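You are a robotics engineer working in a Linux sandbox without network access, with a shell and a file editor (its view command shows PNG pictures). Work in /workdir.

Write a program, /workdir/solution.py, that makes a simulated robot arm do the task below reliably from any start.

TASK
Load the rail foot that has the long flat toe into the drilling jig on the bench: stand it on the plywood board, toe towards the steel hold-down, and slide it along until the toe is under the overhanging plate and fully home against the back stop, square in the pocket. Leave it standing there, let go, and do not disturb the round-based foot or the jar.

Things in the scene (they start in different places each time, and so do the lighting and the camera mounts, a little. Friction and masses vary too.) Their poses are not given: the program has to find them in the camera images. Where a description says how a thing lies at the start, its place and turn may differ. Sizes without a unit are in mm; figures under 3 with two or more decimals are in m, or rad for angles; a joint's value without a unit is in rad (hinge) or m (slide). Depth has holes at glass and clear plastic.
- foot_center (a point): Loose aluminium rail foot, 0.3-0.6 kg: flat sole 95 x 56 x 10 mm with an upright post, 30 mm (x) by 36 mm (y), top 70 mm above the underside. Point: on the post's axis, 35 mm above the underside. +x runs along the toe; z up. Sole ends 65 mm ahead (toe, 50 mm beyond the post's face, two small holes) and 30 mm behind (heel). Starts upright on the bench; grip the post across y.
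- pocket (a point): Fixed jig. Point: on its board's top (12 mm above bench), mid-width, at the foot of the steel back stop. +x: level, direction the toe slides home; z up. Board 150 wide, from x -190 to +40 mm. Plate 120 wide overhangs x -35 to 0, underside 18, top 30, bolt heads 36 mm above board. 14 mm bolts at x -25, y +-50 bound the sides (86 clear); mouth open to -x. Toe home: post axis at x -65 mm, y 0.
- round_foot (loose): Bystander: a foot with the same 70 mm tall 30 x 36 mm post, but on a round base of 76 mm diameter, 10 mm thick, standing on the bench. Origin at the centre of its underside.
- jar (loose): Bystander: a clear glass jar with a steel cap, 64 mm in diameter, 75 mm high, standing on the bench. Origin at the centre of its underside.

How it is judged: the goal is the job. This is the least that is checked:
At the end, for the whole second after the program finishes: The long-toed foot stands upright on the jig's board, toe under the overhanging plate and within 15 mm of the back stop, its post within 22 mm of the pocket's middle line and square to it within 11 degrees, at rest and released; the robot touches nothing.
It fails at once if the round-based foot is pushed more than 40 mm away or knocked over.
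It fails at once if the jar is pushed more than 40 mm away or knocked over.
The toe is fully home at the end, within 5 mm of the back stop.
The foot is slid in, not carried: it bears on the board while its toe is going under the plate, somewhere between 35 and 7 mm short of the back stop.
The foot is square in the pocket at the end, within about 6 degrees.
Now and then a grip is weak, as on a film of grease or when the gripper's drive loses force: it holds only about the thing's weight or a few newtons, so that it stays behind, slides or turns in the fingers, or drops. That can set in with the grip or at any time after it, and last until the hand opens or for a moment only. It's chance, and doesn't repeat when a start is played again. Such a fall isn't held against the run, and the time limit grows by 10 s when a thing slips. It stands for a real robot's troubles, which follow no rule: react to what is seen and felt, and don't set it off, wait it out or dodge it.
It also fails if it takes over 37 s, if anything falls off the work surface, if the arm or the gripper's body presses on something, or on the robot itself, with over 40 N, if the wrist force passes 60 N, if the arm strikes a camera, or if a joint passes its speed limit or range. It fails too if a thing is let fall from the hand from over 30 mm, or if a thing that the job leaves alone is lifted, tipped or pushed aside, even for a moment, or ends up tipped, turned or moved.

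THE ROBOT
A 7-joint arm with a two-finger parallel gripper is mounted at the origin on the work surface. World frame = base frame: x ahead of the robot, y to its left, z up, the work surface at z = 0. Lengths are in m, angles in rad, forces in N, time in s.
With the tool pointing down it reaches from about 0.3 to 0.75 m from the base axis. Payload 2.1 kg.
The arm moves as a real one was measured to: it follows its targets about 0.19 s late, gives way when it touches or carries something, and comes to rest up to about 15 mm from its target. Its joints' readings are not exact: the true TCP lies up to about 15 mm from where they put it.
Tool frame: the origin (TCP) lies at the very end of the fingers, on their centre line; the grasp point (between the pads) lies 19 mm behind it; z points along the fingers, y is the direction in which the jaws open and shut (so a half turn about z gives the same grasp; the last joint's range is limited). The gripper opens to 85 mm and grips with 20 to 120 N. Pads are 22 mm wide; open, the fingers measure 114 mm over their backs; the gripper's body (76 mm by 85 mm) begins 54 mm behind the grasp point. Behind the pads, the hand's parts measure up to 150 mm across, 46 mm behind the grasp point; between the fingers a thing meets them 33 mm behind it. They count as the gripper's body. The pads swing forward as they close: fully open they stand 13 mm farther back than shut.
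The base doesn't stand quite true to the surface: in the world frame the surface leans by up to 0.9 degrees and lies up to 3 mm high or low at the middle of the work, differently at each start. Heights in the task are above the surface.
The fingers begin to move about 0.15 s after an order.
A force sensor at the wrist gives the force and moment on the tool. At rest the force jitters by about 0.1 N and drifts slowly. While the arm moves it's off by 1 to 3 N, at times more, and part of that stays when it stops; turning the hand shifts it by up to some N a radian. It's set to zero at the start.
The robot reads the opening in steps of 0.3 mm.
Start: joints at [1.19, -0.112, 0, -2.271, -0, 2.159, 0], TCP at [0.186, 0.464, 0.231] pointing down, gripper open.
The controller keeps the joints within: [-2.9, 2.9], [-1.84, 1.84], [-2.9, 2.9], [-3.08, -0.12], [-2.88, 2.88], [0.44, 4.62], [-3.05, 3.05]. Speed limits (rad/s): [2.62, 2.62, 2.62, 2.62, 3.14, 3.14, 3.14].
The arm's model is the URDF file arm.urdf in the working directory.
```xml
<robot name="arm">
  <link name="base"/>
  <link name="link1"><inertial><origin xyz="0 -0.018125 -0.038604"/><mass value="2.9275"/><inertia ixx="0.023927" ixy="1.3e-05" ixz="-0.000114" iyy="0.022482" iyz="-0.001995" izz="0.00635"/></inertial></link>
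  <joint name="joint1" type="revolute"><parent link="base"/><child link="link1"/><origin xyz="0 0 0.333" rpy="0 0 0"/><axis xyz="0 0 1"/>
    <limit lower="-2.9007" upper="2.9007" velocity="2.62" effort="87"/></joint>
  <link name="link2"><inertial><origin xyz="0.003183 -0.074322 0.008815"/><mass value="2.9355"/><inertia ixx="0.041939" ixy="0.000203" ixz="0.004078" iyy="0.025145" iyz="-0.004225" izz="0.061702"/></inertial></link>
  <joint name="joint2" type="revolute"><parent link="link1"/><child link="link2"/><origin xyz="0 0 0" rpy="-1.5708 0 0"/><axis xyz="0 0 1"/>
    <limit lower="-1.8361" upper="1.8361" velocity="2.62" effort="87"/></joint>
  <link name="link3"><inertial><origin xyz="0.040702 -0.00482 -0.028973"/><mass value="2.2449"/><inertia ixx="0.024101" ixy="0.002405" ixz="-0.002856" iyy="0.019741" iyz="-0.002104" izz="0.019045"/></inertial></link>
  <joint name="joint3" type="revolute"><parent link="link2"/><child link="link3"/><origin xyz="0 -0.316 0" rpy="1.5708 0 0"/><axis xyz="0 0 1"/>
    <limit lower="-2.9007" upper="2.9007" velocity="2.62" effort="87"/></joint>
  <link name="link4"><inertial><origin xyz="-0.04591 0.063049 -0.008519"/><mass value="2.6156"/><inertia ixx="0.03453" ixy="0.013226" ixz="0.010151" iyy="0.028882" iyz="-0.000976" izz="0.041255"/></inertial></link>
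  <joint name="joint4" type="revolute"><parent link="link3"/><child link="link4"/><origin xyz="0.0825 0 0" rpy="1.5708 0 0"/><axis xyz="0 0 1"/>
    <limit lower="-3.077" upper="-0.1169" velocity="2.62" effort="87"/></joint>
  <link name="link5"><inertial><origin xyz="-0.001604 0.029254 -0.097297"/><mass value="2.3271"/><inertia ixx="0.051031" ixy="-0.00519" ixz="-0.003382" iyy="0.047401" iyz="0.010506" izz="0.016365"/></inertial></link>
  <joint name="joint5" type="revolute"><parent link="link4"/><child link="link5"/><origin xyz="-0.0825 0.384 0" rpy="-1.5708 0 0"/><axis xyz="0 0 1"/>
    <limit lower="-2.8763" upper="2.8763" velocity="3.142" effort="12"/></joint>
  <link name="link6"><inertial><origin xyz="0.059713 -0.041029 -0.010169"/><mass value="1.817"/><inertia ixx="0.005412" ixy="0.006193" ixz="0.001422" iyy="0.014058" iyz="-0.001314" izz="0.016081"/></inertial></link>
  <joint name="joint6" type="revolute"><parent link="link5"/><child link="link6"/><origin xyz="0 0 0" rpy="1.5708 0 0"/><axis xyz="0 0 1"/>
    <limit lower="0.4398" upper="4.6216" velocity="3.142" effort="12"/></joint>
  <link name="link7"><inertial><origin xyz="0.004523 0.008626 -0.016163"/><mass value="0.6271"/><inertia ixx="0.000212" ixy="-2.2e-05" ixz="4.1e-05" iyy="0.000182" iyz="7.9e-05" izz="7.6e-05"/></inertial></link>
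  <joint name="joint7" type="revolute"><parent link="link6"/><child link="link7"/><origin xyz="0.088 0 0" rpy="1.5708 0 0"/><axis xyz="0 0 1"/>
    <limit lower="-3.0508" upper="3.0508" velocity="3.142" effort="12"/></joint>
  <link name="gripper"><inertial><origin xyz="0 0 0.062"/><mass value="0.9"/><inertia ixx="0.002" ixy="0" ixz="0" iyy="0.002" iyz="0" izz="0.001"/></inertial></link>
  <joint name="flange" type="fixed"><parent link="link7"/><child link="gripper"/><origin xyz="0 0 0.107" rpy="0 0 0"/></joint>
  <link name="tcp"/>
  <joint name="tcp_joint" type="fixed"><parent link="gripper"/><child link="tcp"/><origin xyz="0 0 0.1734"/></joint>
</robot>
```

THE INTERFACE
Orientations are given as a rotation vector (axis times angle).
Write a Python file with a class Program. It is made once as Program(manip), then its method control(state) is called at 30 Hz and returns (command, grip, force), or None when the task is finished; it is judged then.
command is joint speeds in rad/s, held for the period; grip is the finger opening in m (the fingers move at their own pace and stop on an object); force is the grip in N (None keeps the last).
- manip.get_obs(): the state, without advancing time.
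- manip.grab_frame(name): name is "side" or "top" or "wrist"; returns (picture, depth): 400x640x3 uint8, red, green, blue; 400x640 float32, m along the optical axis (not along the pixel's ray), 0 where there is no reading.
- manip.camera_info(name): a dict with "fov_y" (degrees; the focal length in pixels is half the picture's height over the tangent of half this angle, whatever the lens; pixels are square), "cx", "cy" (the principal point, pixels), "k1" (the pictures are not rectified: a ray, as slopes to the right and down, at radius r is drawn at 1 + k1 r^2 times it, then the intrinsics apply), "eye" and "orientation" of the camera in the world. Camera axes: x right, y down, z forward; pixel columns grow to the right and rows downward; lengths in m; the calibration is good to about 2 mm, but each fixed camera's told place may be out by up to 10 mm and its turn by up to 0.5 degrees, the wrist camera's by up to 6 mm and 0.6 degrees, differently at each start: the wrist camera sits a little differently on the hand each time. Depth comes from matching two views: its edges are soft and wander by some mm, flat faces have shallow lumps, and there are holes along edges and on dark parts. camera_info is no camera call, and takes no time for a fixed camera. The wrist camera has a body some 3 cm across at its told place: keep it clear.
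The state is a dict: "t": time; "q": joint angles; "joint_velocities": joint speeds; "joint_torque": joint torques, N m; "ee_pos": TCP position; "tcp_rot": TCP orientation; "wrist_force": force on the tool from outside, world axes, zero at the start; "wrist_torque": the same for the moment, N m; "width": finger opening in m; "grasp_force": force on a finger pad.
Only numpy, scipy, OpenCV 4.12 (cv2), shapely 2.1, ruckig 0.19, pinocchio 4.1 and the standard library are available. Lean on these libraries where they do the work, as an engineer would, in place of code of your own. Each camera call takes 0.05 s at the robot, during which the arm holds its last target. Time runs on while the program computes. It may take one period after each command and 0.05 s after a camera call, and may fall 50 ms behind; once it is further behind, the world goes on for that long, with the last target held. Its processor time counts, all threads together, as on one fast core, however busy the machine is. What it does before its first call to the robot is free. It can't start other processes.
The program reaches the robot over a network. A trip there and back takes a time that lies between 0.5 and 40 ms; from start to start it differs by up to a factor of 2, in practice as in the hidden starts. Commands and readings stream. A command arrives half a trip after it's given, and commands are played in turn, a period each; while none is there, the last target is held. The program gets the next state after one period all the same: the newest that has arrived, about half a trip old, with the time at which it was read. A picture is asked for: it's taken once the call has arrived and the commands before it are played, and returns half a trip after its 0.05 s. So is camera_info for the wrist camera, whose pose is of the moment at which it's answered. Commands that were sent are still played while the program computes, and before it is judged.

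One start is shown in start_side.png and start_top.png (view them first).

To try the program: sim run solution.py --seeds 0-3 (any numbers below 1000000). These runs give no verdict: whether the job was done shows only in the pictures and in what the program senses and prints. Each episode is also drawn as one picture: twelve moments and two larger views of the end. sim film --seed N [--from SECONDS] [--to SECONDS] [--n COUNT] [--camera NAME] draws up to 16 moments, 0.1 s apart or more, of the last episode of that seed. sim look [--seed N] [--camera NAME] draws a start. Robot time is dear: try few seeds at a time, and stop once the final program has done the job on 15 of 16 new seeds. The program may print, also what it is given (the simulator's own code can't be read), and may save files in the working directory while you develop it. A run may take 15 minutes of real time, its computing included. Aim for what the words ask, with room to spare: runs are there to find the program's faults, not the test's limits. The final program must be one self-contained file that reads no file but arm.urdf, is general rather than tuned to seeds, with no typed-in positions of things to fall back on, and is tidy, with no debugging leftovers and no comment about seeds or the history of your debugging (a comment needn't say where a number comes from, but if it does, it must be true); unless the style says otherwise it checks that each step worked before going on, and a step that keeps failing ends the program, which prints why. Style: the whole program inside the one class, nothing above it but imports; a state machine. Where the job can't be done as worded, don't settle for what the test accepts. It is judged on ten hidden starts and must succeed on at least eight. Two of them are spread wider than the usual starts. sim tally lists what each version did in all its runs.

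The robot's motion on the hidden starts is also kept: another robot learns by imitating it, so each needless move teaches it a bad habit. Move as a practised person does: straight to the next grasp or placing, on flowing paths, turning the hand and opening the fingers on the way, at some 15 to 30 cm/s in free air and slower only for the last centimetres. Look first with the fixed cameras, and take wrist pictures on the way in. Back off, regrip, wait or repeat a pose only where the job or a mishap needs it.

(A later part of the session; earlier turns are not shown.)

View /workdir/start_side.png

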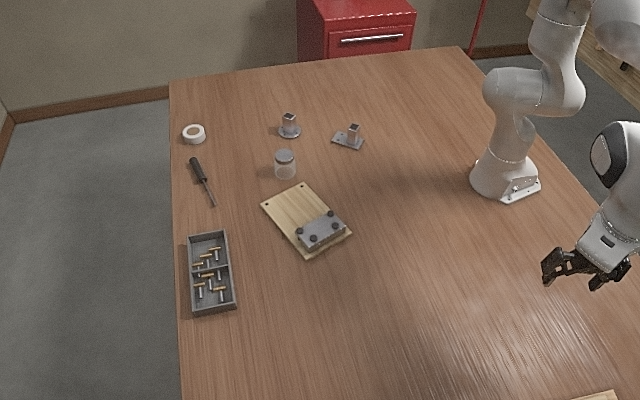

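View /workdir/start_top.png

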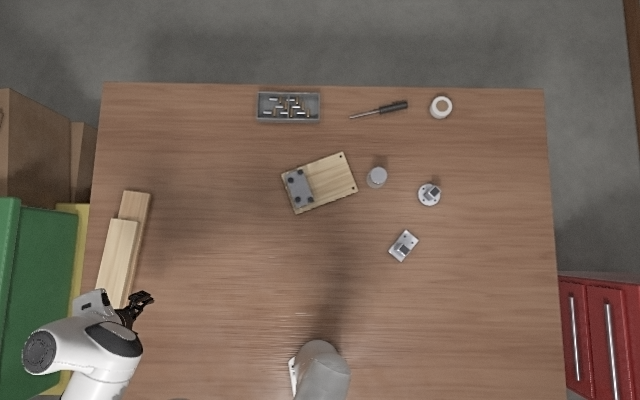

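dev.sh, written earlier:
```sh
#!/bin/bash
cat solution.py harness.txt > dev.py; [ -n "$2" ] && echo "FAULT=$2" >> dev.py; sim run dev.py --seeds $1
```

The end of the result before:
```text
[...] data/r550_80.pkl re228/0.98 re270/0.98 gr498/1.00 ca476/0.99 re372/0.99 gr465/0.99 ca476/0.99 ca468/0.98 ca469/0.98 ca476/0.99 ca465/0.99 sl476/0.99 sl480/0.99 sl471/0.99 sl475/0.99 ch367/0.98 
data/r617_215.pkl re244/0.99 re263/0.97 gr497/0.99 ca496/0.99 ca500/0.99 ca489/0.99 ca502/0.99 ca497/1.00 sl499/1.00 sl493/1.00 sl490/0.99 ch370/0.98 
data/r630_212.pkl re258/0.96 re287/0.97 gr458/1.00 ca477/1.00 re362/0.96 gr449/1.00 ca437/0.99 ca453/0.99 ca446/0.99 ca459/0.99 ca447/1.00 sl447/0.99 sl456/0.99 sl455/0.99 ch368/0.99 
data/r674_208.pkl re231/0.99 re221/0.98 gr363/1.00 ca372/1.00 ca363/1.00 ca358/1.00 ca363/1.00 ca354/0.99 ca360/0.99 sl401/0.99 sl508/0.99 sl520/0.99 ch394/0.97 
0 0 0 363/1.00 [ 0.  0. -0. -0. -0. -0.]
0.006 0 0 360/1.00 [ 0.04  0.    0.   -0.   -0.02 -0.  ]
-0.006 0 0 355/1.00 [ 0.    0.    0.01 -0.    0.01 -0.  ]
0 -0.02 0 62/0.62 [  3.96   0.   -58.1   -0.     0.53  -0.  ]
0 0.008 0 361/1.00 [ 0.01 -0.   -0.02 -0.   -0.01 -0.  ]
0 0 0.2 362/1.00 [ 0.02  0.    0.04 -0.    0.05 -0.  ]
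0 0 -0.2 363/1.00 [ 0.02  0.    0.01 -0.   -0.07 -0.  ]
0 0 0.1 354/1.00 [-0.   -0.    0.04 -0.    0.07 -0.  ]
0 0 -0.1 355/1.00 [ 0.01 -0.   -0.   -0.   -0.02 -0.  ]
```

```bash
cd /workdir; python - <<'E'
import pickle,numpy as np,pinocchio as pin
from solution import Program as P
for id in('674_208','630_212'):
  log,pics=pickle.load(open('data/r%s.pkl'%id,'rb'))
  t,st,hand,pts,foot,jig,grasp=[p for p in pics if p[1]=='carry'][1]
  L=P.local(pin.SE3(hand),pts); L=L[(abs(L[:,1])<.013)&(L[:,2]<-.03)]
  print(np.histogram(L[:,2]*1000,np.arange(-100,-29,5))[0], L[L[:,2]<-.045].mean(0))
s=open('solution.py').read()
def rep(a,b):
    global s
    assert s.count(a)==1,(s.count(a),a)
    s=s.replace(a,b)
rep("> 0.6 * np.sum(gaps < 0.015)","> 0.8 * np.sum(gaps < 0.015)")
rep("""        points[(z < 0.006) & (np.abs(x) < 0.04) & (np.abs(y) > before["width"] / 2 - 0.004)] = np.nan
""","""        fingers = (z < 0.006) & (np.abs(x) < 0.04) & (np.abs(y) > before["width"] / 2 - 0.004)
        points[fingers | (z < -0.05)] = np.nan
""")
rep("less the fingers.","less the hand's own.")
rep(" & (np.abs(x) < 0.028) & (z < 0.1)]"," & (np.abs(x) < 0.028)]")
open('solution.py','w').write(s)
E
F='grep -v ^....[0-9.]*...\(grasp\|jig\)'
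./dev.sh 8-9 "('carry',1.4,.35,.046)" > o1.txt; $F o1.txt; ./dev.sh 10-11 "('slide',.45,.7,.039)" > o2.txt;  $F o2.txt
```

```text
[  0   0   0  30 122  99   8   5   4   1   6   1 483 263] [-0.01059076 -0.00189691 -0.07450763]
[  0   0   0   8  34 134  35   4   0   1   3   1 714  79] [-0.01121948 -0.00212695 -0.07251288]
seed 8: ran (16.42 s, 0.12 s of it while the program computed)
  peaks (forces smoothed over 0.04 s; joint_speed as a share of its limit): {'wrist_N': 11.91, 'joint_speed': 0.44}
  printed:
    0.00 -> look
    0.00 id 380_187 (506.1 -191.3 6.7 | r-0.1 p0.3 y-8.7) (380.6 187.7 6.1 | r0.3 p-0.0 y109.1)
    0.00 -> reach
    2.71   foot True (515.2 -190.7 8.5 | r-0.4 p-0.6 y-9.2) in jig (-399.2 5.7 0.2 | r0.0 p0.0 y-118.3) hand (-79.9 118.7 197.2 | r-179.5 p0.9 y1.3) 16ms
    3.23   foot True (512.6 -191.0 7.7 | r-0.6 p-0.5 y-9.6) in jig (-398.6 8.2 0.0 | r0.0 p0.0 y-118.7) hand (-14.1 24.3 162.6 | r-179.5 p0.2 y0.7) 18ms
    4.44 -> grip
    4.88 -> carry
    4.88   plan hop False side 1 turn 2.07 crowd 0.000
    6.30 INJECT
    6.5 s, carry: the foot fell out of the fingers
    6.55 -> search
    7.75 -> reach
    7.75   foot True (472.2 -61.6 6.7 | r-0.3 p0.5 y71.3) in jig (-263.1 3.9 0.0 | r0.0 p0.0 y-37.8) hand (-5.9 -5.0 152.8 | r-179.6 p-0.2 y-6.7) 20ms
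    8.16   foot True (472.1 -61.6 6.7 | r-0.3 p0.5 y71.0) in jig (-263.1 4.1 -0.1 | r0.0 p0.0 y-38.1) hand (-6.9 -4.3 152.4 | r-179.6 p-0.2 y-5.5) 20ms
    9.38 -> grip
    9.81 -> carry
    9.81   plan hop False side 1 turn 0.66 crowd 0.000
    11.85 -> set_down
    12.02 -> slide
    13.78 -> release
    14.21 -> check
    15.01   foot True (411.7 130.3 18.5 | r-0.1 p0.4 y108.6) in jig (-66.7 -6.6 12.1 | r0.0 p0.0 y-2.1) hand (0.4 -1.3 115.1 | r-180.0 p0.2 y0.2) 16ms
    15.01 -> done
    Done: the foot is home.
seed 9: ran (17.64 s, 0.12 s of it while the program computed)
  peaks (forces smoothed over 0.04 s; joint_speed as a share of its limit): {'wrist_N': 13.16, 'joint_speed': 0.47}
  printed:
    0.00 -> look
    0.00 id 583_306 (513.8 -12.8 -3.1 | r-0.6 p0.1 y-41.9) (583.8 306.5 -5.5 | r0.6 p0.2 y108.6)
    0.00 -> reach
    2.22   foot True (510.0 -18.7 7.9 | r-0.3 p-0.3 y-41.6) in jig (-280.3 168.1 0.0 | r0.0 p0.0 y-150.1) hand (-127.8 38.6 191.4 | r179.8 p0.8 y3.8) 16ms
    2.70   foot True (508.2 -20.6 7.4 | r-0.5 p-0.4 y-39.9) in jig (-281.5 170.3 -0.0 | r0.0 p0.0 y-148.5) hand (-26.8 12.4 162.7 | r-179.7 p0.5 y-1.3) 20ms
    3.95 -> grip
    4.38 -> carry
    4.38   plan hop False side 1 turn 2.59 crowd 0.000
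    4.7 s, carry: the foot is slipping in the fingers
    4.67 -> put_down
    5.17 -> regrip
    5.54   foot True (508.0 -20.9 7.2 | r-0.5 p-0.2 y-39.3) in jig (-281.7 170.7 -0.0 | r0.0 p0.0 y-147.8) hand (1.1 -0.3 36.7 | r179.0 p-0.5 y-0.3) 19ms
    5.83 -> grip
    6.26 -> carry
    6.26   plan hop False side 1 turn 2.58 crowd 0.000
    7.68 INJECT
    7.9 s, carry: the foot fell out of the fingers
    7.90 -> search
    9.10 -> reach
    9.10   foot True (562.5 64.3 13.4 | r11.9 p-1.1 y28.0) in jig (-218.5 91.9 6.7 | r12.8 p-1.7 y-80.6) hand (-5.6 28.5 142.6 | r168.2 p2.9 y7.9) 20ms
    9.47   foot True (562.5 64.1 13.2 | r11.7 p-1.1 y28.0) in jig (-218.6 92.0 6.7 | r12.7 p-1.8 y-80.6) hand (-8.9 27.8 142.9 | r170.8 p2.4 y7.5) 16ms
    10.66 -> grip
    11.09 -> carry
    11.09   plan hop False side 1 turn 1.41 crowd 0.000
    13.35 -> set_down
    13.38 -> slide
    15.02 -> release
    15.44 -> check
    16.24   foot True (601.2 233.7 18.6 | r-0.0 p1.2 y110.9) in jig (-66.0 0.0 12.0 | r0.0 p-0.0 y0.6) hand (0.2 -1.4 115.0 | r179.9 p1.1 y-1.2) 16ms
    16.24 -> done
    Done: the foot is home.
seed 8 drawn, picture: /workdir/pics/film_30_8.png
seed 9 drawn, picture: /workdir/pics/film_30_9.png
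2 run
seed 10: ran (14.53 s, 0.14 s of it while the program computed)
  peaks (forces smoothed over 0.04 s; joint_speed as a share of its limit): {'wrist_N': 11.68, 'joint_speed': 0.47}
  printed:
    0.00 -> look
    0.00 id 632_144 (684.2 -172.6 -2.8 | r-0.4 p0.9 y-69.7) (632.6 144.2 1.7 | r0.9 p-0.3 y62.5)
    0.00 -> reach
    2.99   foot True (694.4 -181.4 5.8 | r-0.4 p-0.5 y-70.1) in jig (-257.1 -192.3 0.1 | r0.0 p0.0 y-132.5) hand (-149.3 -53.3 190.6 | r179.9 p1.6 y1.1) 16ms
    3.52   foot True (690.9 -181.4 5.0 | r-0.5 p-0.7 y-70.8) in jig (-258.8 -189.2 -0.1 | r0.0 p0.0 y-133.3) hand (-32.7 -7.9 161.1 | r-179.4 p1.3 y0.9) 16ms
    4.73 -> grip
    5.17 -> carry
    5.17   plan hop False side 1 turn 2.32 crowd 0.000
    8.25 -> set_down
    8.45 -> slide
    8.92 INJECT
    9.3 s, slide: the foot stayed behind in the fingers
    9.27 -> regrip
    9.71   foot True (596.7 59.3 17.8 | r-0.7 p0.1 y64.6) in jig (-90.9 -0.8 12.2 | r-0.0 p-0.0 y0.7) hand (17.9 -0.2 21.4 | r-179.9 p0.6 y-0.9) 19ms
    10.26 -> grip
    10.69 -> slide
    11.90 -> release
    12.32 -> check
    13.12   foot True (608.5 81.8 18.4 | r-0.7 p0.1 y63.4) in jig (-65.2 1.2 12.0 | r0.0 p0.0 y-0.4) hand (-1.4 -0.7 115.5 | r-179.6 p0.8 y0.2) 16ms
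    13.12 -> done
    Done: the foot is home.
seed 11: ran (17.68 s, 0.4 s of it while the program computed)
  peaks (forces smoothed over 0.04 s; joint_speed as a share of its limit): {'wrist_N': 12.09, 'joint_speed': 0.31}
  printed:
    0.00 -> look
    0.00 id 550_146 (544.6 -338.4 -3.2 | r-0.3 p-0.0 y0.1) (550.6 146.7 -7.0 | r-0.2 p0.2 y54.5)
    0.00 -> reach
    3.25   foot True (558.8 -341.2 5.7 | r-0.7 p-0.9 y-3.6) in jig (-398.5 -276.7 0.0 | r0.0 p0.0 y-58.1) hand (-68.2 129.1 190.5 | r-179.7 p0.6 y4.1) 20ms
    3.73   foot True (555.7 -343.0 5.3 | r-0.8 p-0.8 y-4.4) in jig (-401.8 -275.3 -0.0 | r0.0 p0.0 y-58.9) hand (-14.2 31.8 160.8 | r-179.7 p0.2 y2.3) 18ms
    4.95 -> grip
    5.38 -> carry
    5.38   plan hop True side 1 turn 1.02 crowd 0.000
    5.9 s, carry: the foot is slipping in the fingers
    5.92 -> put_down
    6.17 -> regrip
    6.54   foot True (555.5 -344.3 5.3 | r-0.8 p-0.8 y-4.3) in jig (-403.0 -275.9 -0.0 | r0.0 p0.0 y-58.8) hand (1.9 -1.1 54.3 | r178.8 p0.2 y-0.4) 18ms
    7.46 -> grip
    7.89 -> carry
    7.89   plan hop False side 1 turn 1.03 crowd 0.001
    12.01 -> set_down
    12.01 -> slide
    12.47 INJECT
    12.7 s, slide: the foot stayed behind in the fingers
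    12.68 -> regrip
    13.12   foot True (510.2 70.2 13.2 | r-0.8 p-0.2 y55.1) in jig (-93.1 1.4 11.9 | r-0.0 p-0.0 y0.6) hand (7.9 -1.2 35.2 | r-179.6 p1.1 y-0.9) 16ms
    13.43 -> grip
    13.87 -> slide
    15.03 -> release
    15.46 -> check
    16.26   foot True (527.8 90.9 13.4 | r-0.9 p-0.2 y55.0) in jig (-66.2 0.5 12.0 | r-0.0 p-0.0 y0.1) hand (-4.2 -1.9 116.3 | r-179.6 p1.0 y-0.5) 16ms
    16.26 -> done
    Done: the foot is home.
seed 10 drawn, picture: /workdir/pics/film_32_10.png
seed 11 drawn, picture: /workdir/pics/film_32_11.png
2 run
```

```bash
cd /workdir; sed -n 5,52p o1.txt | cut -c1-130; python cl.py 380_187@11.3 380_187@10.8 380_187@15; sim film --seed 9 --from 7.4 --to 13.4 --n 16 --camera side
```

View /workdir/m2.png

```text
    0.00 id 380_187 (506.1 -191.3 6.7 | r-0.1 p0.3 y-8.7) (380.6 187.7 6.1 | r0.3 p-0.0 y109.1)
    0.00 -> reach
    2.71   foot True (515.2 -190.7 8.5 | r-0.4 p-0.6 y-9.2) in jig (-399.2 5.7 0.2 | r0.0 p0.0 y-118.3) hand (-79.9 118.7 197.2 | 
    3.23   foot True (512.6 -191.0 7.7 | r-0.6 p-0.5 y-9.6) in jig (-398.6 8.2 0.0 | r0.0 p0.0 y-118.7) hand (-14.1 24.3 162.6 | r
    4.44 -> grip
    4.88   grasp (-0.9 0.0 33.6 | r-0.0 p0.0 y0.0) in jig (-398.0 7.9 0.6 | r0.1 p-0.1 y-118.6)
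    4.88 -> carry
    4.88   plan hop False side 1 turn 2.07 crowd 0.000
    5.30   jig (389.7 188.2 2.4 | r-0.3 p0.8 y109.1) d (-0.0 -0.0 -0.2 | r-0.1 p0.1 y-0.0)
    5.30   grasp (-0.9 0.0 33.6 | r-0.0 p0.0 y0.0) in jig (-401.3 9.5 7.3 | r-1.1 p0.2 y-119.0)
    5.88   jig (389.7 188.2 3.5 | r-0.2 p0.6 y109.1) d (-0.0 -0.0 1.2 | r0.0 p-0.2 y-0.0)
    5.88   grasp (-0.9 0.0 33.6 | r-0.0 p0.2 y0.0) in jig (-351.8 4.3 30.4 | r-1.6 p-0.1 y-104.4)
    6.30 INJECT
    6.47   jig (389.7 188.2 4.5 | r-0.0 p0.5 y109.1) d (-0.0 -0.0 0.9 | r0.2 p-0.1 y-0.0)
    6.47   grasp (-0.9 0.0 33.4 | r-0.0 p0.3 y0.0) in jig (-274.5 4.2 33.1 | r-0.9 p-0.1 y-56.0)
    6.5 s, carry: the foot fell out of the fingers
    6.55 -> search
    7.75 -> reach
    7.75   foot True (472.2 -61.6 6.7 | r-0.3 p0.5 y71.3) in jig (-263.1 3.9 0.0 | r0.0 p0.0 y-37.8) hand (-5.9 -5.0 152.8 | r-179
    8.16   foot True (472.1 -61.6 6.7 | r-0.3 p0.5 y71.0) in jig (-263.1 4.1 -0.1 | r0.0 p0.0 y-38.1) hand (-6.9 -4.3 152.4 | r-17
    9.38 -> grip
    9.81   grasp (-1.4 0.0 33.4 | r0.0 p0.0 y0.0) in jig (-261.5 2.5 0.9 | r-0.0 p-0.1 y-38.0)
    9.81 -> carry
    9.81   plan hop False side 1 turn 0.66 crowd 0.000
    10.22   jig (389.7 188.2 4.6 | r0.0 p0.5 y109.1) d (-0.0 0.0 0.5 | r-0.1 p-0.1 y0.0)
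    10.22   grasp (-1.5 0.0 33.4 | r-0.0 p0.2 y0.0) in jig (-261.6 4.6 7.9 | r0.3 p0.2 y-37.7)
    10.78   jig (389.7 188.2 5.1 | r0.0 p0.4 y109.1) d (-0.0 0.0 0.5 | r-0.0 p-0.1 y0.0)
    10.78   grasp (-1.5 -0.0 33.4 | r-0.0 p0.1 y0.0) in jig (-227.5 3.3 30.9 | r0.4 p0.4 y-25.5)
    11.33   jig (389.7 188.2 5.3 | r-0.0 p0.4 y109.1) d (0.0 0.0 0.3 | r-0.0 p0.0 y-0.0)
    11.33   grasp (-1.5 -0.0 33.4 | r-0.0 p0.1 y0.0) in jig (-158.0 2.0 32.5 | r0.2 p0.2 y-2.0)
    11.85 -> set_down
    12.02 -> slide
    12.75   grasp (-1.5 0.0 33.4 | r-0.0 p0.0 y0.0) in jig (-87.2 -4.0 12.6 | r-0.2 p0.0 y-0.0)
    13.47   grasp (-1.5 -0.0 33.4 | r-0.0 p0.2 y0.0) in jig (-60.1 -2.7 12.8 | r-0.1 p-0.2 y-0.2)
    13.78   grasp (-1.4 0.0 33.4 | r-0.0 p0.1 y0.0) in jig (-60.0 -2.7 12.9 | r-0.1 p-0.1 y-0.2)
    13.78 -> release
    14.21 -> check
    15.01   jig (381.9 190.3 5.9 | r-0.1 p0.4 y110.7) d (4.5 6.7 0.6 | r-0.1 p-0.1 y1.6)
    15.01   foot True (411.7 130.3 18.5 | r-0.1 p0.4 y108.6) in jig (-66.7 -6.6 12.1 | r0.0 p0.0 y-2.1) hand (0.4 -1.3 115.1 | r-1
    15.01 -> done
    Done: the foot is home.
seed 9: ran (17.64 s, 0.12 s of it while the program computed)
  peaks (forces smoothed over 0.04 s; joint_speed as a share of its limit): {'wrist_N': 13.16, 'joint_speed': 0.47}
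  printed:
    0.00 -> look
    0.00 id 583_306 (513.8 -12.8 -3.1 | r-0.6 p0.1 y-41.9) (583.8 306.5 -5.5 | r0.6 p0.2 y108.6)
    0.00 -> reach
    2.22   foot True (510.0 -18.7 7.9 | r-0.3 p-0.3 y-41.6) in jig (-280.3 168.1 0.0 | r0.0 p0.0 y-150.1) hand (-127.8 38.6 191.4 
picture: /workdir/pics/part_0_9.png
```

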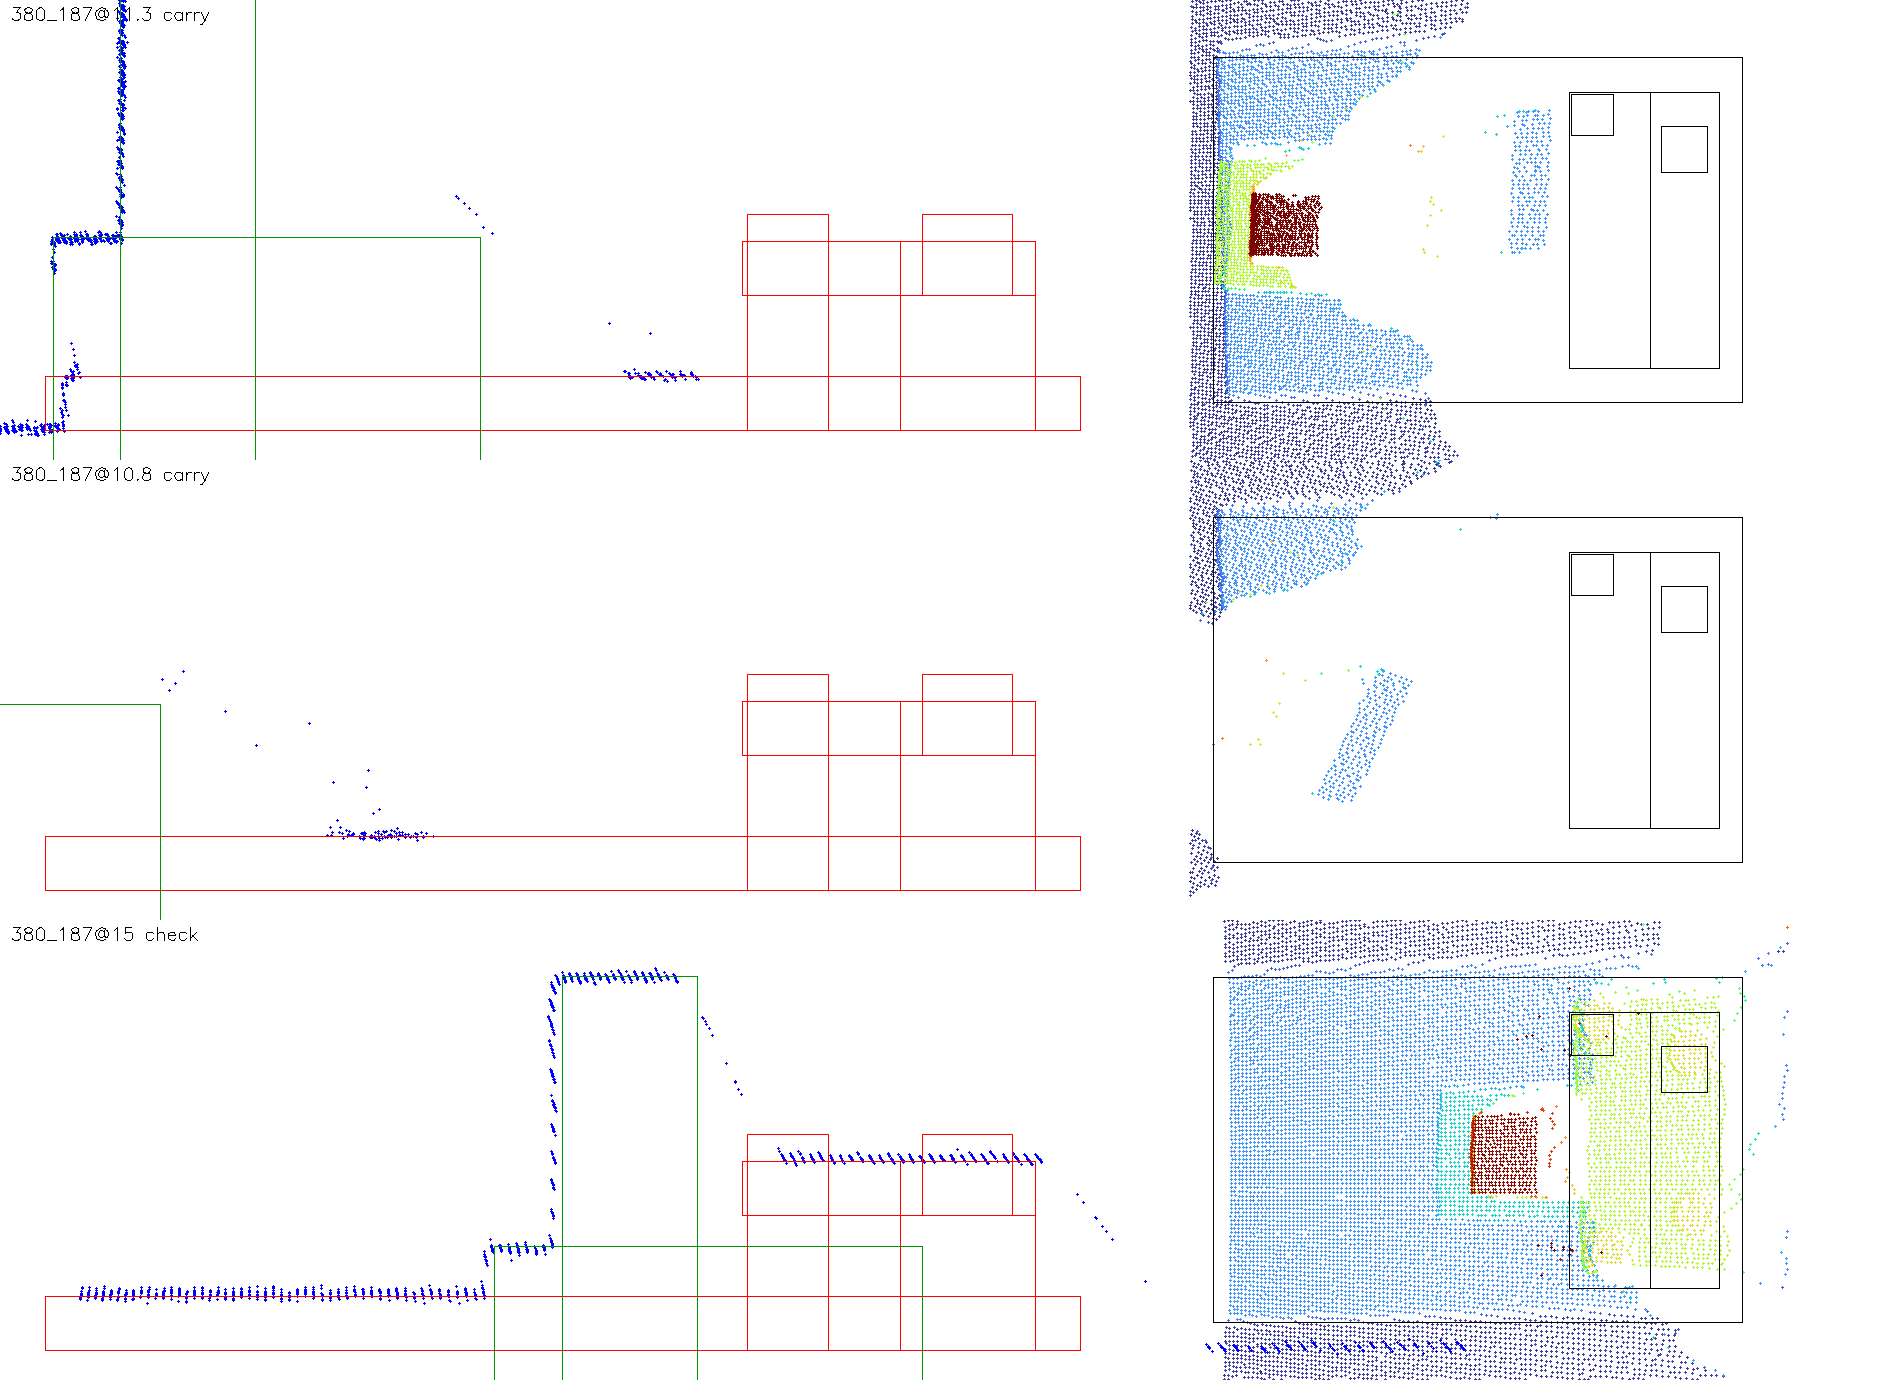

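View /workdir/pics/part_0_9.png

```bash
cd /workdir; python - <<'E'
s=open('solution.py').read()
def rep(a,b):
    global s
    assert s.count(a)==1,(s.count(a),a)
    s=s.replace(a,b)
def between(a,b,new):
    global s
    i=s.index(a); j=s.index(b); s=s[:i]+new+s[j:]
rep("> 0.12 * len(points)","> 0.06 * len(points)")
between("    def carry(self)","    def set_down",'''    def carry(self):
        """Lift, go round the bystanders while turning, and glide down to the board."""
        path = self.plan_carry()
        self.load = self.FOOT_WEIGHT
        lift_off = self.hand.translation[2]
        last_picture, left_then, hanging = -np.inf, np.inf, []
        for left in self.follow(path, lambda: self.in_jig(self.SET_DOWN_X) * self.grasp):
            if not self.holding():
                return self.mishap("the foot fell out of the fingers", "search")
            self.foot = self.hand * self.grasp.inverse()
            if self.jolt() > 12:
                self.slacken()
                return self.mishap("the foot ran into something", "put_down")
            slipping = self.grip_weak()
            if hanging or self.hand.translation[2] > lift_off + 0.006:
                hanging = hanging[-14:] + [self.force(1)[2]]
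                lightened = self.force(2)[2] > np.median(hanging) + 3
                landing = left < 0.025 < left_then
                if not slipping and self.obs["t"] - last_picture > (0.2 if lightened or landing else 0.6):
                    last_picture, left_then = self.obs["t"], left
                    slipping = self.sight_jig_and_slip()
            if slipping and not self.above_obstacle():
                return self.mishap("the foot is slipping in the fingers", "put_down")
            yield
        if not hanging:
            return self.mishap("the foot did not come off the bench", "put_down")
        self.bearing_force = np.median(hanging) + self.BOARD_LOAD
        return "set_down"

''')
rep('''        start, beyond = self.ref.translation, self.in_jig(self.HOME_X + 0.025) * self.grasp
        end = start + ((beyond.translation - start) @ forward) * forward
''','''        start, beyond = self.ref.translation, self.HOME_X + 0.025
        end = start + (beyond - self.jig.actInv(self.ref * self.grasp.inverse()).translation[0]) * forward
''')
rep("self.follow(path, lambda: beyond), range(15))","self.follow(path, lambda: self.in_jig(beyond) * self.grasp), range(15))")
rep("x > self.HOME_X + 0.007","x > self.HOME_X + 0.010")
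rep("""                if self.slipped(*self.wrist_view()):
""","""                if self.sight_jig_and_slip():
""")
rep("slipped = self.slipped(*self.wrist_view())","slipped = self.sight_jig_and_slip()")
rep("(-0.006 < self.HOME_X - x","(-0.012 < self.HOME_X - x")
rep('''    def slipped(self, hand, points):
        """Whether the foot has moved in the fingers since it was gripped; updates its pose."""
''','''    def sight_jig_and_slip(self):
        """Update the jig and the held foot from a new picture; True if the foot has moved in the fingers."""
        hand, points = self.wrist_view()
        self.sight_jig(points)
''')
rep("points, turning, height == self.HOP_HEIGHT))","points, turning))")
rep("for length, points, turning, hopping in","for length, points, turning in")
rep("(cost, points, turning, hopping)","(cost, points, turning)")
rep("_, points, turning, hopping = best","_, points, turning = best")
rep("arrival=0.05), hopping","arrival=0.05)")
between("    def crowding","    # ------------------------------------------------------------------- motion",'''    def crowding(self, places, turns):
        """By how much a path of the hand leaves its reach, or brings the sole too near an obstacle."""
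        radii = np.hypot(places[:, 0], places[:, 1])
        worst = max(0.0, min(self.REACH[0], radii[0], radii[-1]) - radii.min(),
                    radii.max() - max(self.REACH[1], radii[0], radii[-1]))
        places = places - places[0] + self.foot.translation
        track, soles = shapely.linestrings(places[:, :2]), self.soles(places, self.yaw(self.foot) + turns)
        heights = self.local(self.jig, places)[:, 2]
        from_start, from_end = (np.linalg.norm(places[:, :2] - places[i, :2], axis=1) for i in (0, -1))
        for outline, top in self.obstacles:
            if track.distance(outline) < 0.11:
                gaps = shapely.distance(soles, outline)
                # Where the path starts or ends close by, it need only draw away from there.
                wanted = np.minimum(gaps[0] + 0.15 * from_start, gaps[-1] + 0.15 * from_end) - 0.003
                short = np.minimum(wanted, self.CLEARANCE) - gaps + 0.05 * (gaps == 0)
                worst = max(worst, short[heights < top + 0.02].max(initial=0.0))
        return worst

    def soles(self, places, yaws):
        """The sole's outline at each of these places and yaws."""
        x0, x1, y0, y1 = self.FOOT[0, :4]
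        corners = np.array([x0 + 1j * y0, x1 + 1j * y0, x1 + 1j * y1, x0 + 1j * y1])
        corners = (places[:, 0] + 1j * places[:, 1])[:, None] + np.exp(1j * yaws)[:, None] * corners
        return shapely.polygons(np.stack([corners.real, corners.imag], axis=-1))

    def above_obstacle(self):
        """Whether the foot is passing over something, where it cannot be put down."""
        foot = self.ref * self.grasp.inverse()
        sole = self.soles(foot.translation[None], np.array([self.yaw(foot)]))[0]
        return (self.jig.actInv(foot.translation)[2] > 0.06
                and any(sole.distance(outline) < 0.02 for outline, _ in self.obstacles))

''')
open('solution.py','w').write(s)
h=open('harness.txt').read()
h=h.replace("""s.say('  plan hop',r[1],'side',round(s.grasp.rotation[0,0]),'turn %.2f'%r[0][-1,3],'crowd %.3f'%s.crowding(r[0][:,:3],r[0][:,3]))""","""s.say('  plan hop',r[:,2].max()-r[0,2]>.07,'side',round(s.grasp.rotation[0,0]),'turn %.2f'%r[-1,3],'crowd %.3f'%s.crowding(r[:,:3],r[:,3]))""")
open('harness.txt','w').write(h)
E
sed -i 's/path,hop=p.plan_carry();/path=p.plan_carry(); hop=path[:,2].max()>.11;/' off.py; python off.py | cut -c1-5,120-170
cat > t.py <<'E'
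import pickle,sys,numpy as np,pinocchio as pin,glob
from solution import Program
f=lambda T:'(%.1f %.1f %.1f|%.1f)'%(*T.translation*1000,np.degrees(Program.yaw(T)))
for fn in sorted(glob.glob('data/r*.pkl')):
  log,pics=pickle.load(open(fn,'rb')); 
  ch=[p for p in pics if p[1]=='check'][0]; p=Program(None); p.foot,p.jig,p.grasp=map(pin.SE3,ch[4:]); p.sight_jig(ch[3].astype(float)); last=p.jig
  p.jig=None; print(fn[6:13],round(ch[6][0,0]),end=' ')
  for t,st,hand,pts,foot,jig,grasp in pics:
    if st=='check': break
    if st not in('carry','slide'): continue
    p.foot=pin.SE3(foot)
    if p.jig is None: p.jig=pin.SE3(jig); print(f(last.actInv(p.jig)),end=' ')
    a=p.jig; p.sight_jig(pts.astype(float))
    if abs(p.yaw(a)-p.yaw(p.jig))>2e-4: print(st[0]+f(last.actInv(p.jig)),end=' ')
  print()
E
python t.py
```

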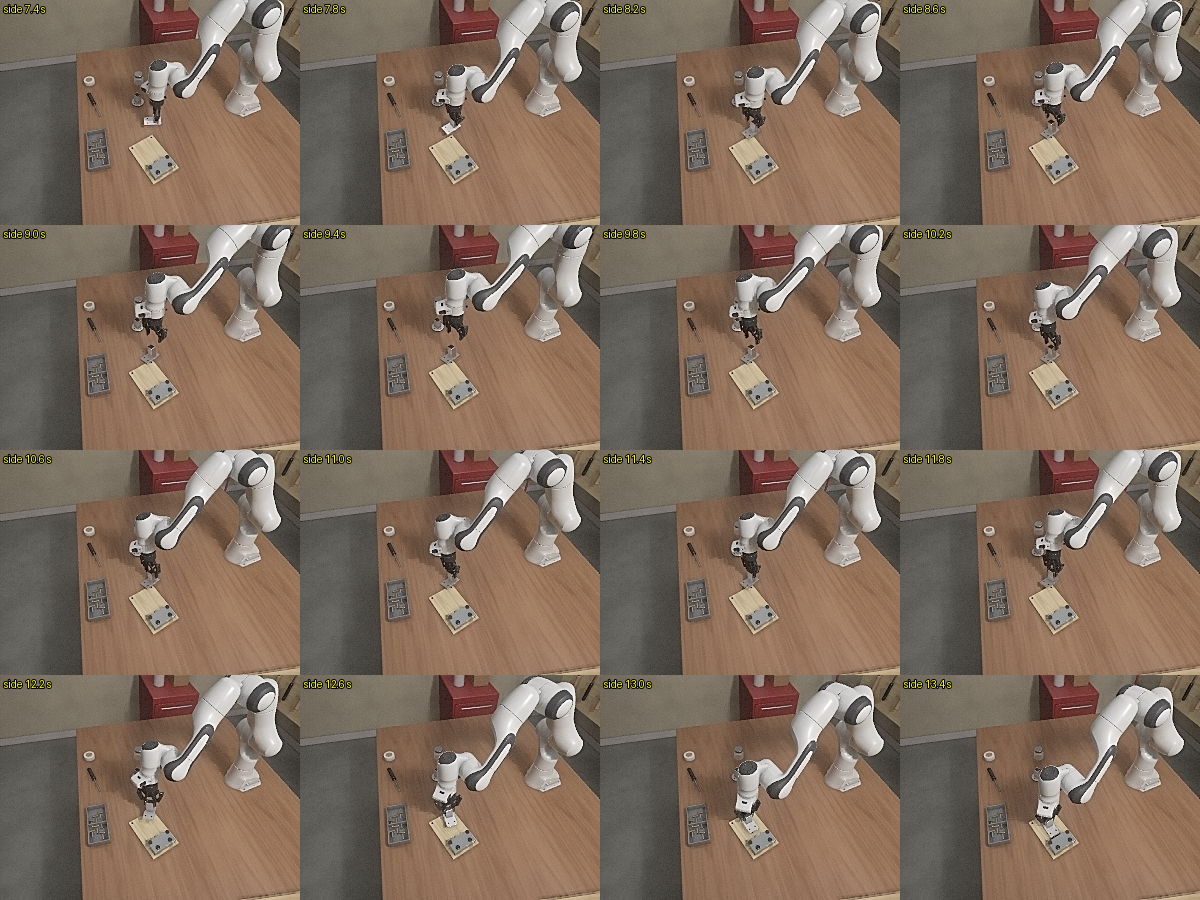

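```text
s00 r5 plan 4ms 2.8s False 0.000 SIDE False
s01 rplan 4ms 2.4s False 0.000 SIDE (538.5 -105.7 -6.9 |
s02 ran 4ms 2.6s False 0.000 SIDE (654.4 -68.1 -7.4 | 15
s03 r plan 4ms 3.0s False 0.000 SIDE False
s04 r 37ms 2.8s False 0.000 SIDE (629.9 -309.9 7.7 | 48.
s05 rplan 4ms 2.7s False 0.000 SIDE (562.2 -110.2 -3.3 |
s06 rlan 70ms 3.5s False 0.002 SIDE (429.7 -280.4 -2.0 |
s07 ran 8ms 2.7s False 0.000 SIDE (534.6 -257.5 2.8 | 61
s08 rplan 4ms 2.9s False 0.000 SIDE (501.5 -13.0 -14.9 |
s09 rlan 4ms 2.8s False 0.000 SIDE (498.3 -197.4 2.4 | -
s10 rlan 4ms 2.8s False 0.000 SIDE (684.2 -164.2 -5.4 | 
s11 rlan 86ms 3.3s True 0.000 SIDE (562.1 -337.2 2.2 | -
s12 r plan 4ms 3.1s False 0.000 SIDE (583.7 -63.7 4.0 | 
s13 ran 4ms 2.6s False 0.000 SIDE (566.3 -156.0 -1.9 | 1
s14 rlan 4ms 3.0s False 0.000 SIDE (644.4 -258.2 2.0 | -
s15 rplan 4ms 2.8s False 0.000 SIDE (627.0 -24.4 -2.9 | 
380_187 1 (-4.7 -6.6 -3.4|-1.6) c(-1.3 1.6 -1.6|-0.4) c(-0.4 1.5 -0.8|0.0) s(0.7 2.4 -0.2|0.9) s(2.6 1.0 0.1|0.4) s(2.9 0.8 0.1|0.7) 
468_261 1 (-8.3 5.3 -9.6|-1.2) c(-1.4 3.7 0.4|0.2) c(-0.5 3.0 0.6|0.2) s(-0.9 0.3 0.4|-0.1) s(0.3 0.6 0.4|0.2) s(1.1 1.5 0.5|0.7) 
514_294 1 (-8.1 -4.6 -7.0|0.0) c(-2.7 -0.3 -1.0|-1.3) c(-0.1 1.7 -0.1|-0.3) s(-0.1 2.3 -0.0|0.2) s(1.0 1.4 0.2|0.7) s(0.9 1.8 0.4|0.6) s(1.1 3.1 0.4|1.3) 
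547_282 -1 (4.2 -6.2 -0.5|-2.0) c(5.4 0.1 -1.2|-0.7) c(4.5 0.6 -1.2|-0.2) c(2.9 -0.3 -0.8|-0.1) c(2.0 0.1 -0.2|-0.2) s(1.3 -0.5 -0.0|-0.6) s(2.5 -1.3 0.5|0.1) s(3.1 -1.5 0.8|0.1) s(3.6 -1.0 0.7|-0.0) s(3.4 -1.2 0.8|-0.0) 
548_281 -1 (2.0 -4.5 -1.1|-2.3) c(3.3 1.6 -1.7|-0.5) c(1.7 0.6 -1.2|-0.5) c(1.2 0.9 -0.7|-0.3) s(0.3 0.8 -0.3|-0.6) s(1.1 -0.0 0.1|-0.4) s(1.7 0.6 0.2|-0.2) s(2.0 -0.0 0.2|-0.1) 
549_80. 1 (1.5 -1.5 -6.3|-0.7) c(2.2 0.7 -0.4|0.1) c(1.0 2.1 -0.4|-0.2) s(0.9 1.4 -0.4|-0.2) s(1.7 1.2 -0.2|0.2) s(3.0 -0.5 -0.0|-0.1) s(2.6 1.0 0.1|0.2) 
550_146 1 (-1.5 0.9 -3.5|-0.4) c(-0.4 2.0 -0.1|-0.3) c(0.1 0.7 -0.0|-0.2) s(-0.2 0.2 -0.0|-0.3) s(0.2 0.9 -0.2|-0.7) s(1.9 -0.9 0.1|-0.4) s(1.8 -0.1 0.2|0.1) 
550_80. 1 (1.2 -2.4 -6.6|-0.7) c(0.8 1.3 -0.6|-0.1) s(1.2 0.5 -0.3|-0.2) s(1.5 1.6 -0.1|1.0) s(0.8 1.5 -0.1|0.9) s(1.9 0.8 -0.1|0.4) 
583_306 1 (4.2 -3.2 -0.8|-1.7) c(3.6 2.3 -1.6|-0.5) c(2.5 3.6 -3.0|-0.3) c(0.9 2.4 -2.0|0.1) c(1.3 2.4 -1.2|0.2) s(1.2 0.8 -0.5|0.4) s(2.2 -0.7 -0.1|0.4) s(2.9 -0.1 -0.1|0.2) 
617_215 1 (-0.4 -1.3 -6.5|-0.8) c(0.1 1.0 -0.9|-0.5) s(0.0 0.9 -0.3|-0.3) s(1.3 0.9 0.1|0.1) 
630_212 1 (2.0 -5.8 -6.2|-2.7) c(-3.8 -3.3 -4.8|-2.8) c(-3.9 1.8 -3.5|0.2) c(-2.4 4.3 -2.0|-0.5) c(-0.6 2.6 -0.9|-0.1) s(-0.8 1.6 -0.7|0.1) s(2.1 3.1 -0.4|0.9) s(1.5 3.4 -0.3|1.0) 
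632_144 1 (-1.9 -5.7 -5.5|-1.4) c(-3.8 -1.1 -5.1|-1.2) c(-2.4 3.6 -3.2|-0.8) c(0.3 2.7 -1.6|0.0) s(1.1 1.8 -0.9|0.5) s(1.4 0.7 -0.9|0.4) s(1.5 -0.7 -0.6|-0.1) s(4.1 -1.2 -0.4|-0.5) 
674_208 -1 (3.9 -3.2 -2.1|-1.7) c(1.2 -0.8 -1.5|-1.5) c(1.1 1.2 -1.2|-1.1) c(2.0 0.3 -0.9|-0.8) c(1.3 1.6 -0.8|-0.5) s(1.7 1.7 -0.4|-0.3) s(2.1 1.8 -0.0|-0.1) s(1.2 1.8 0.0|-0.1)
```

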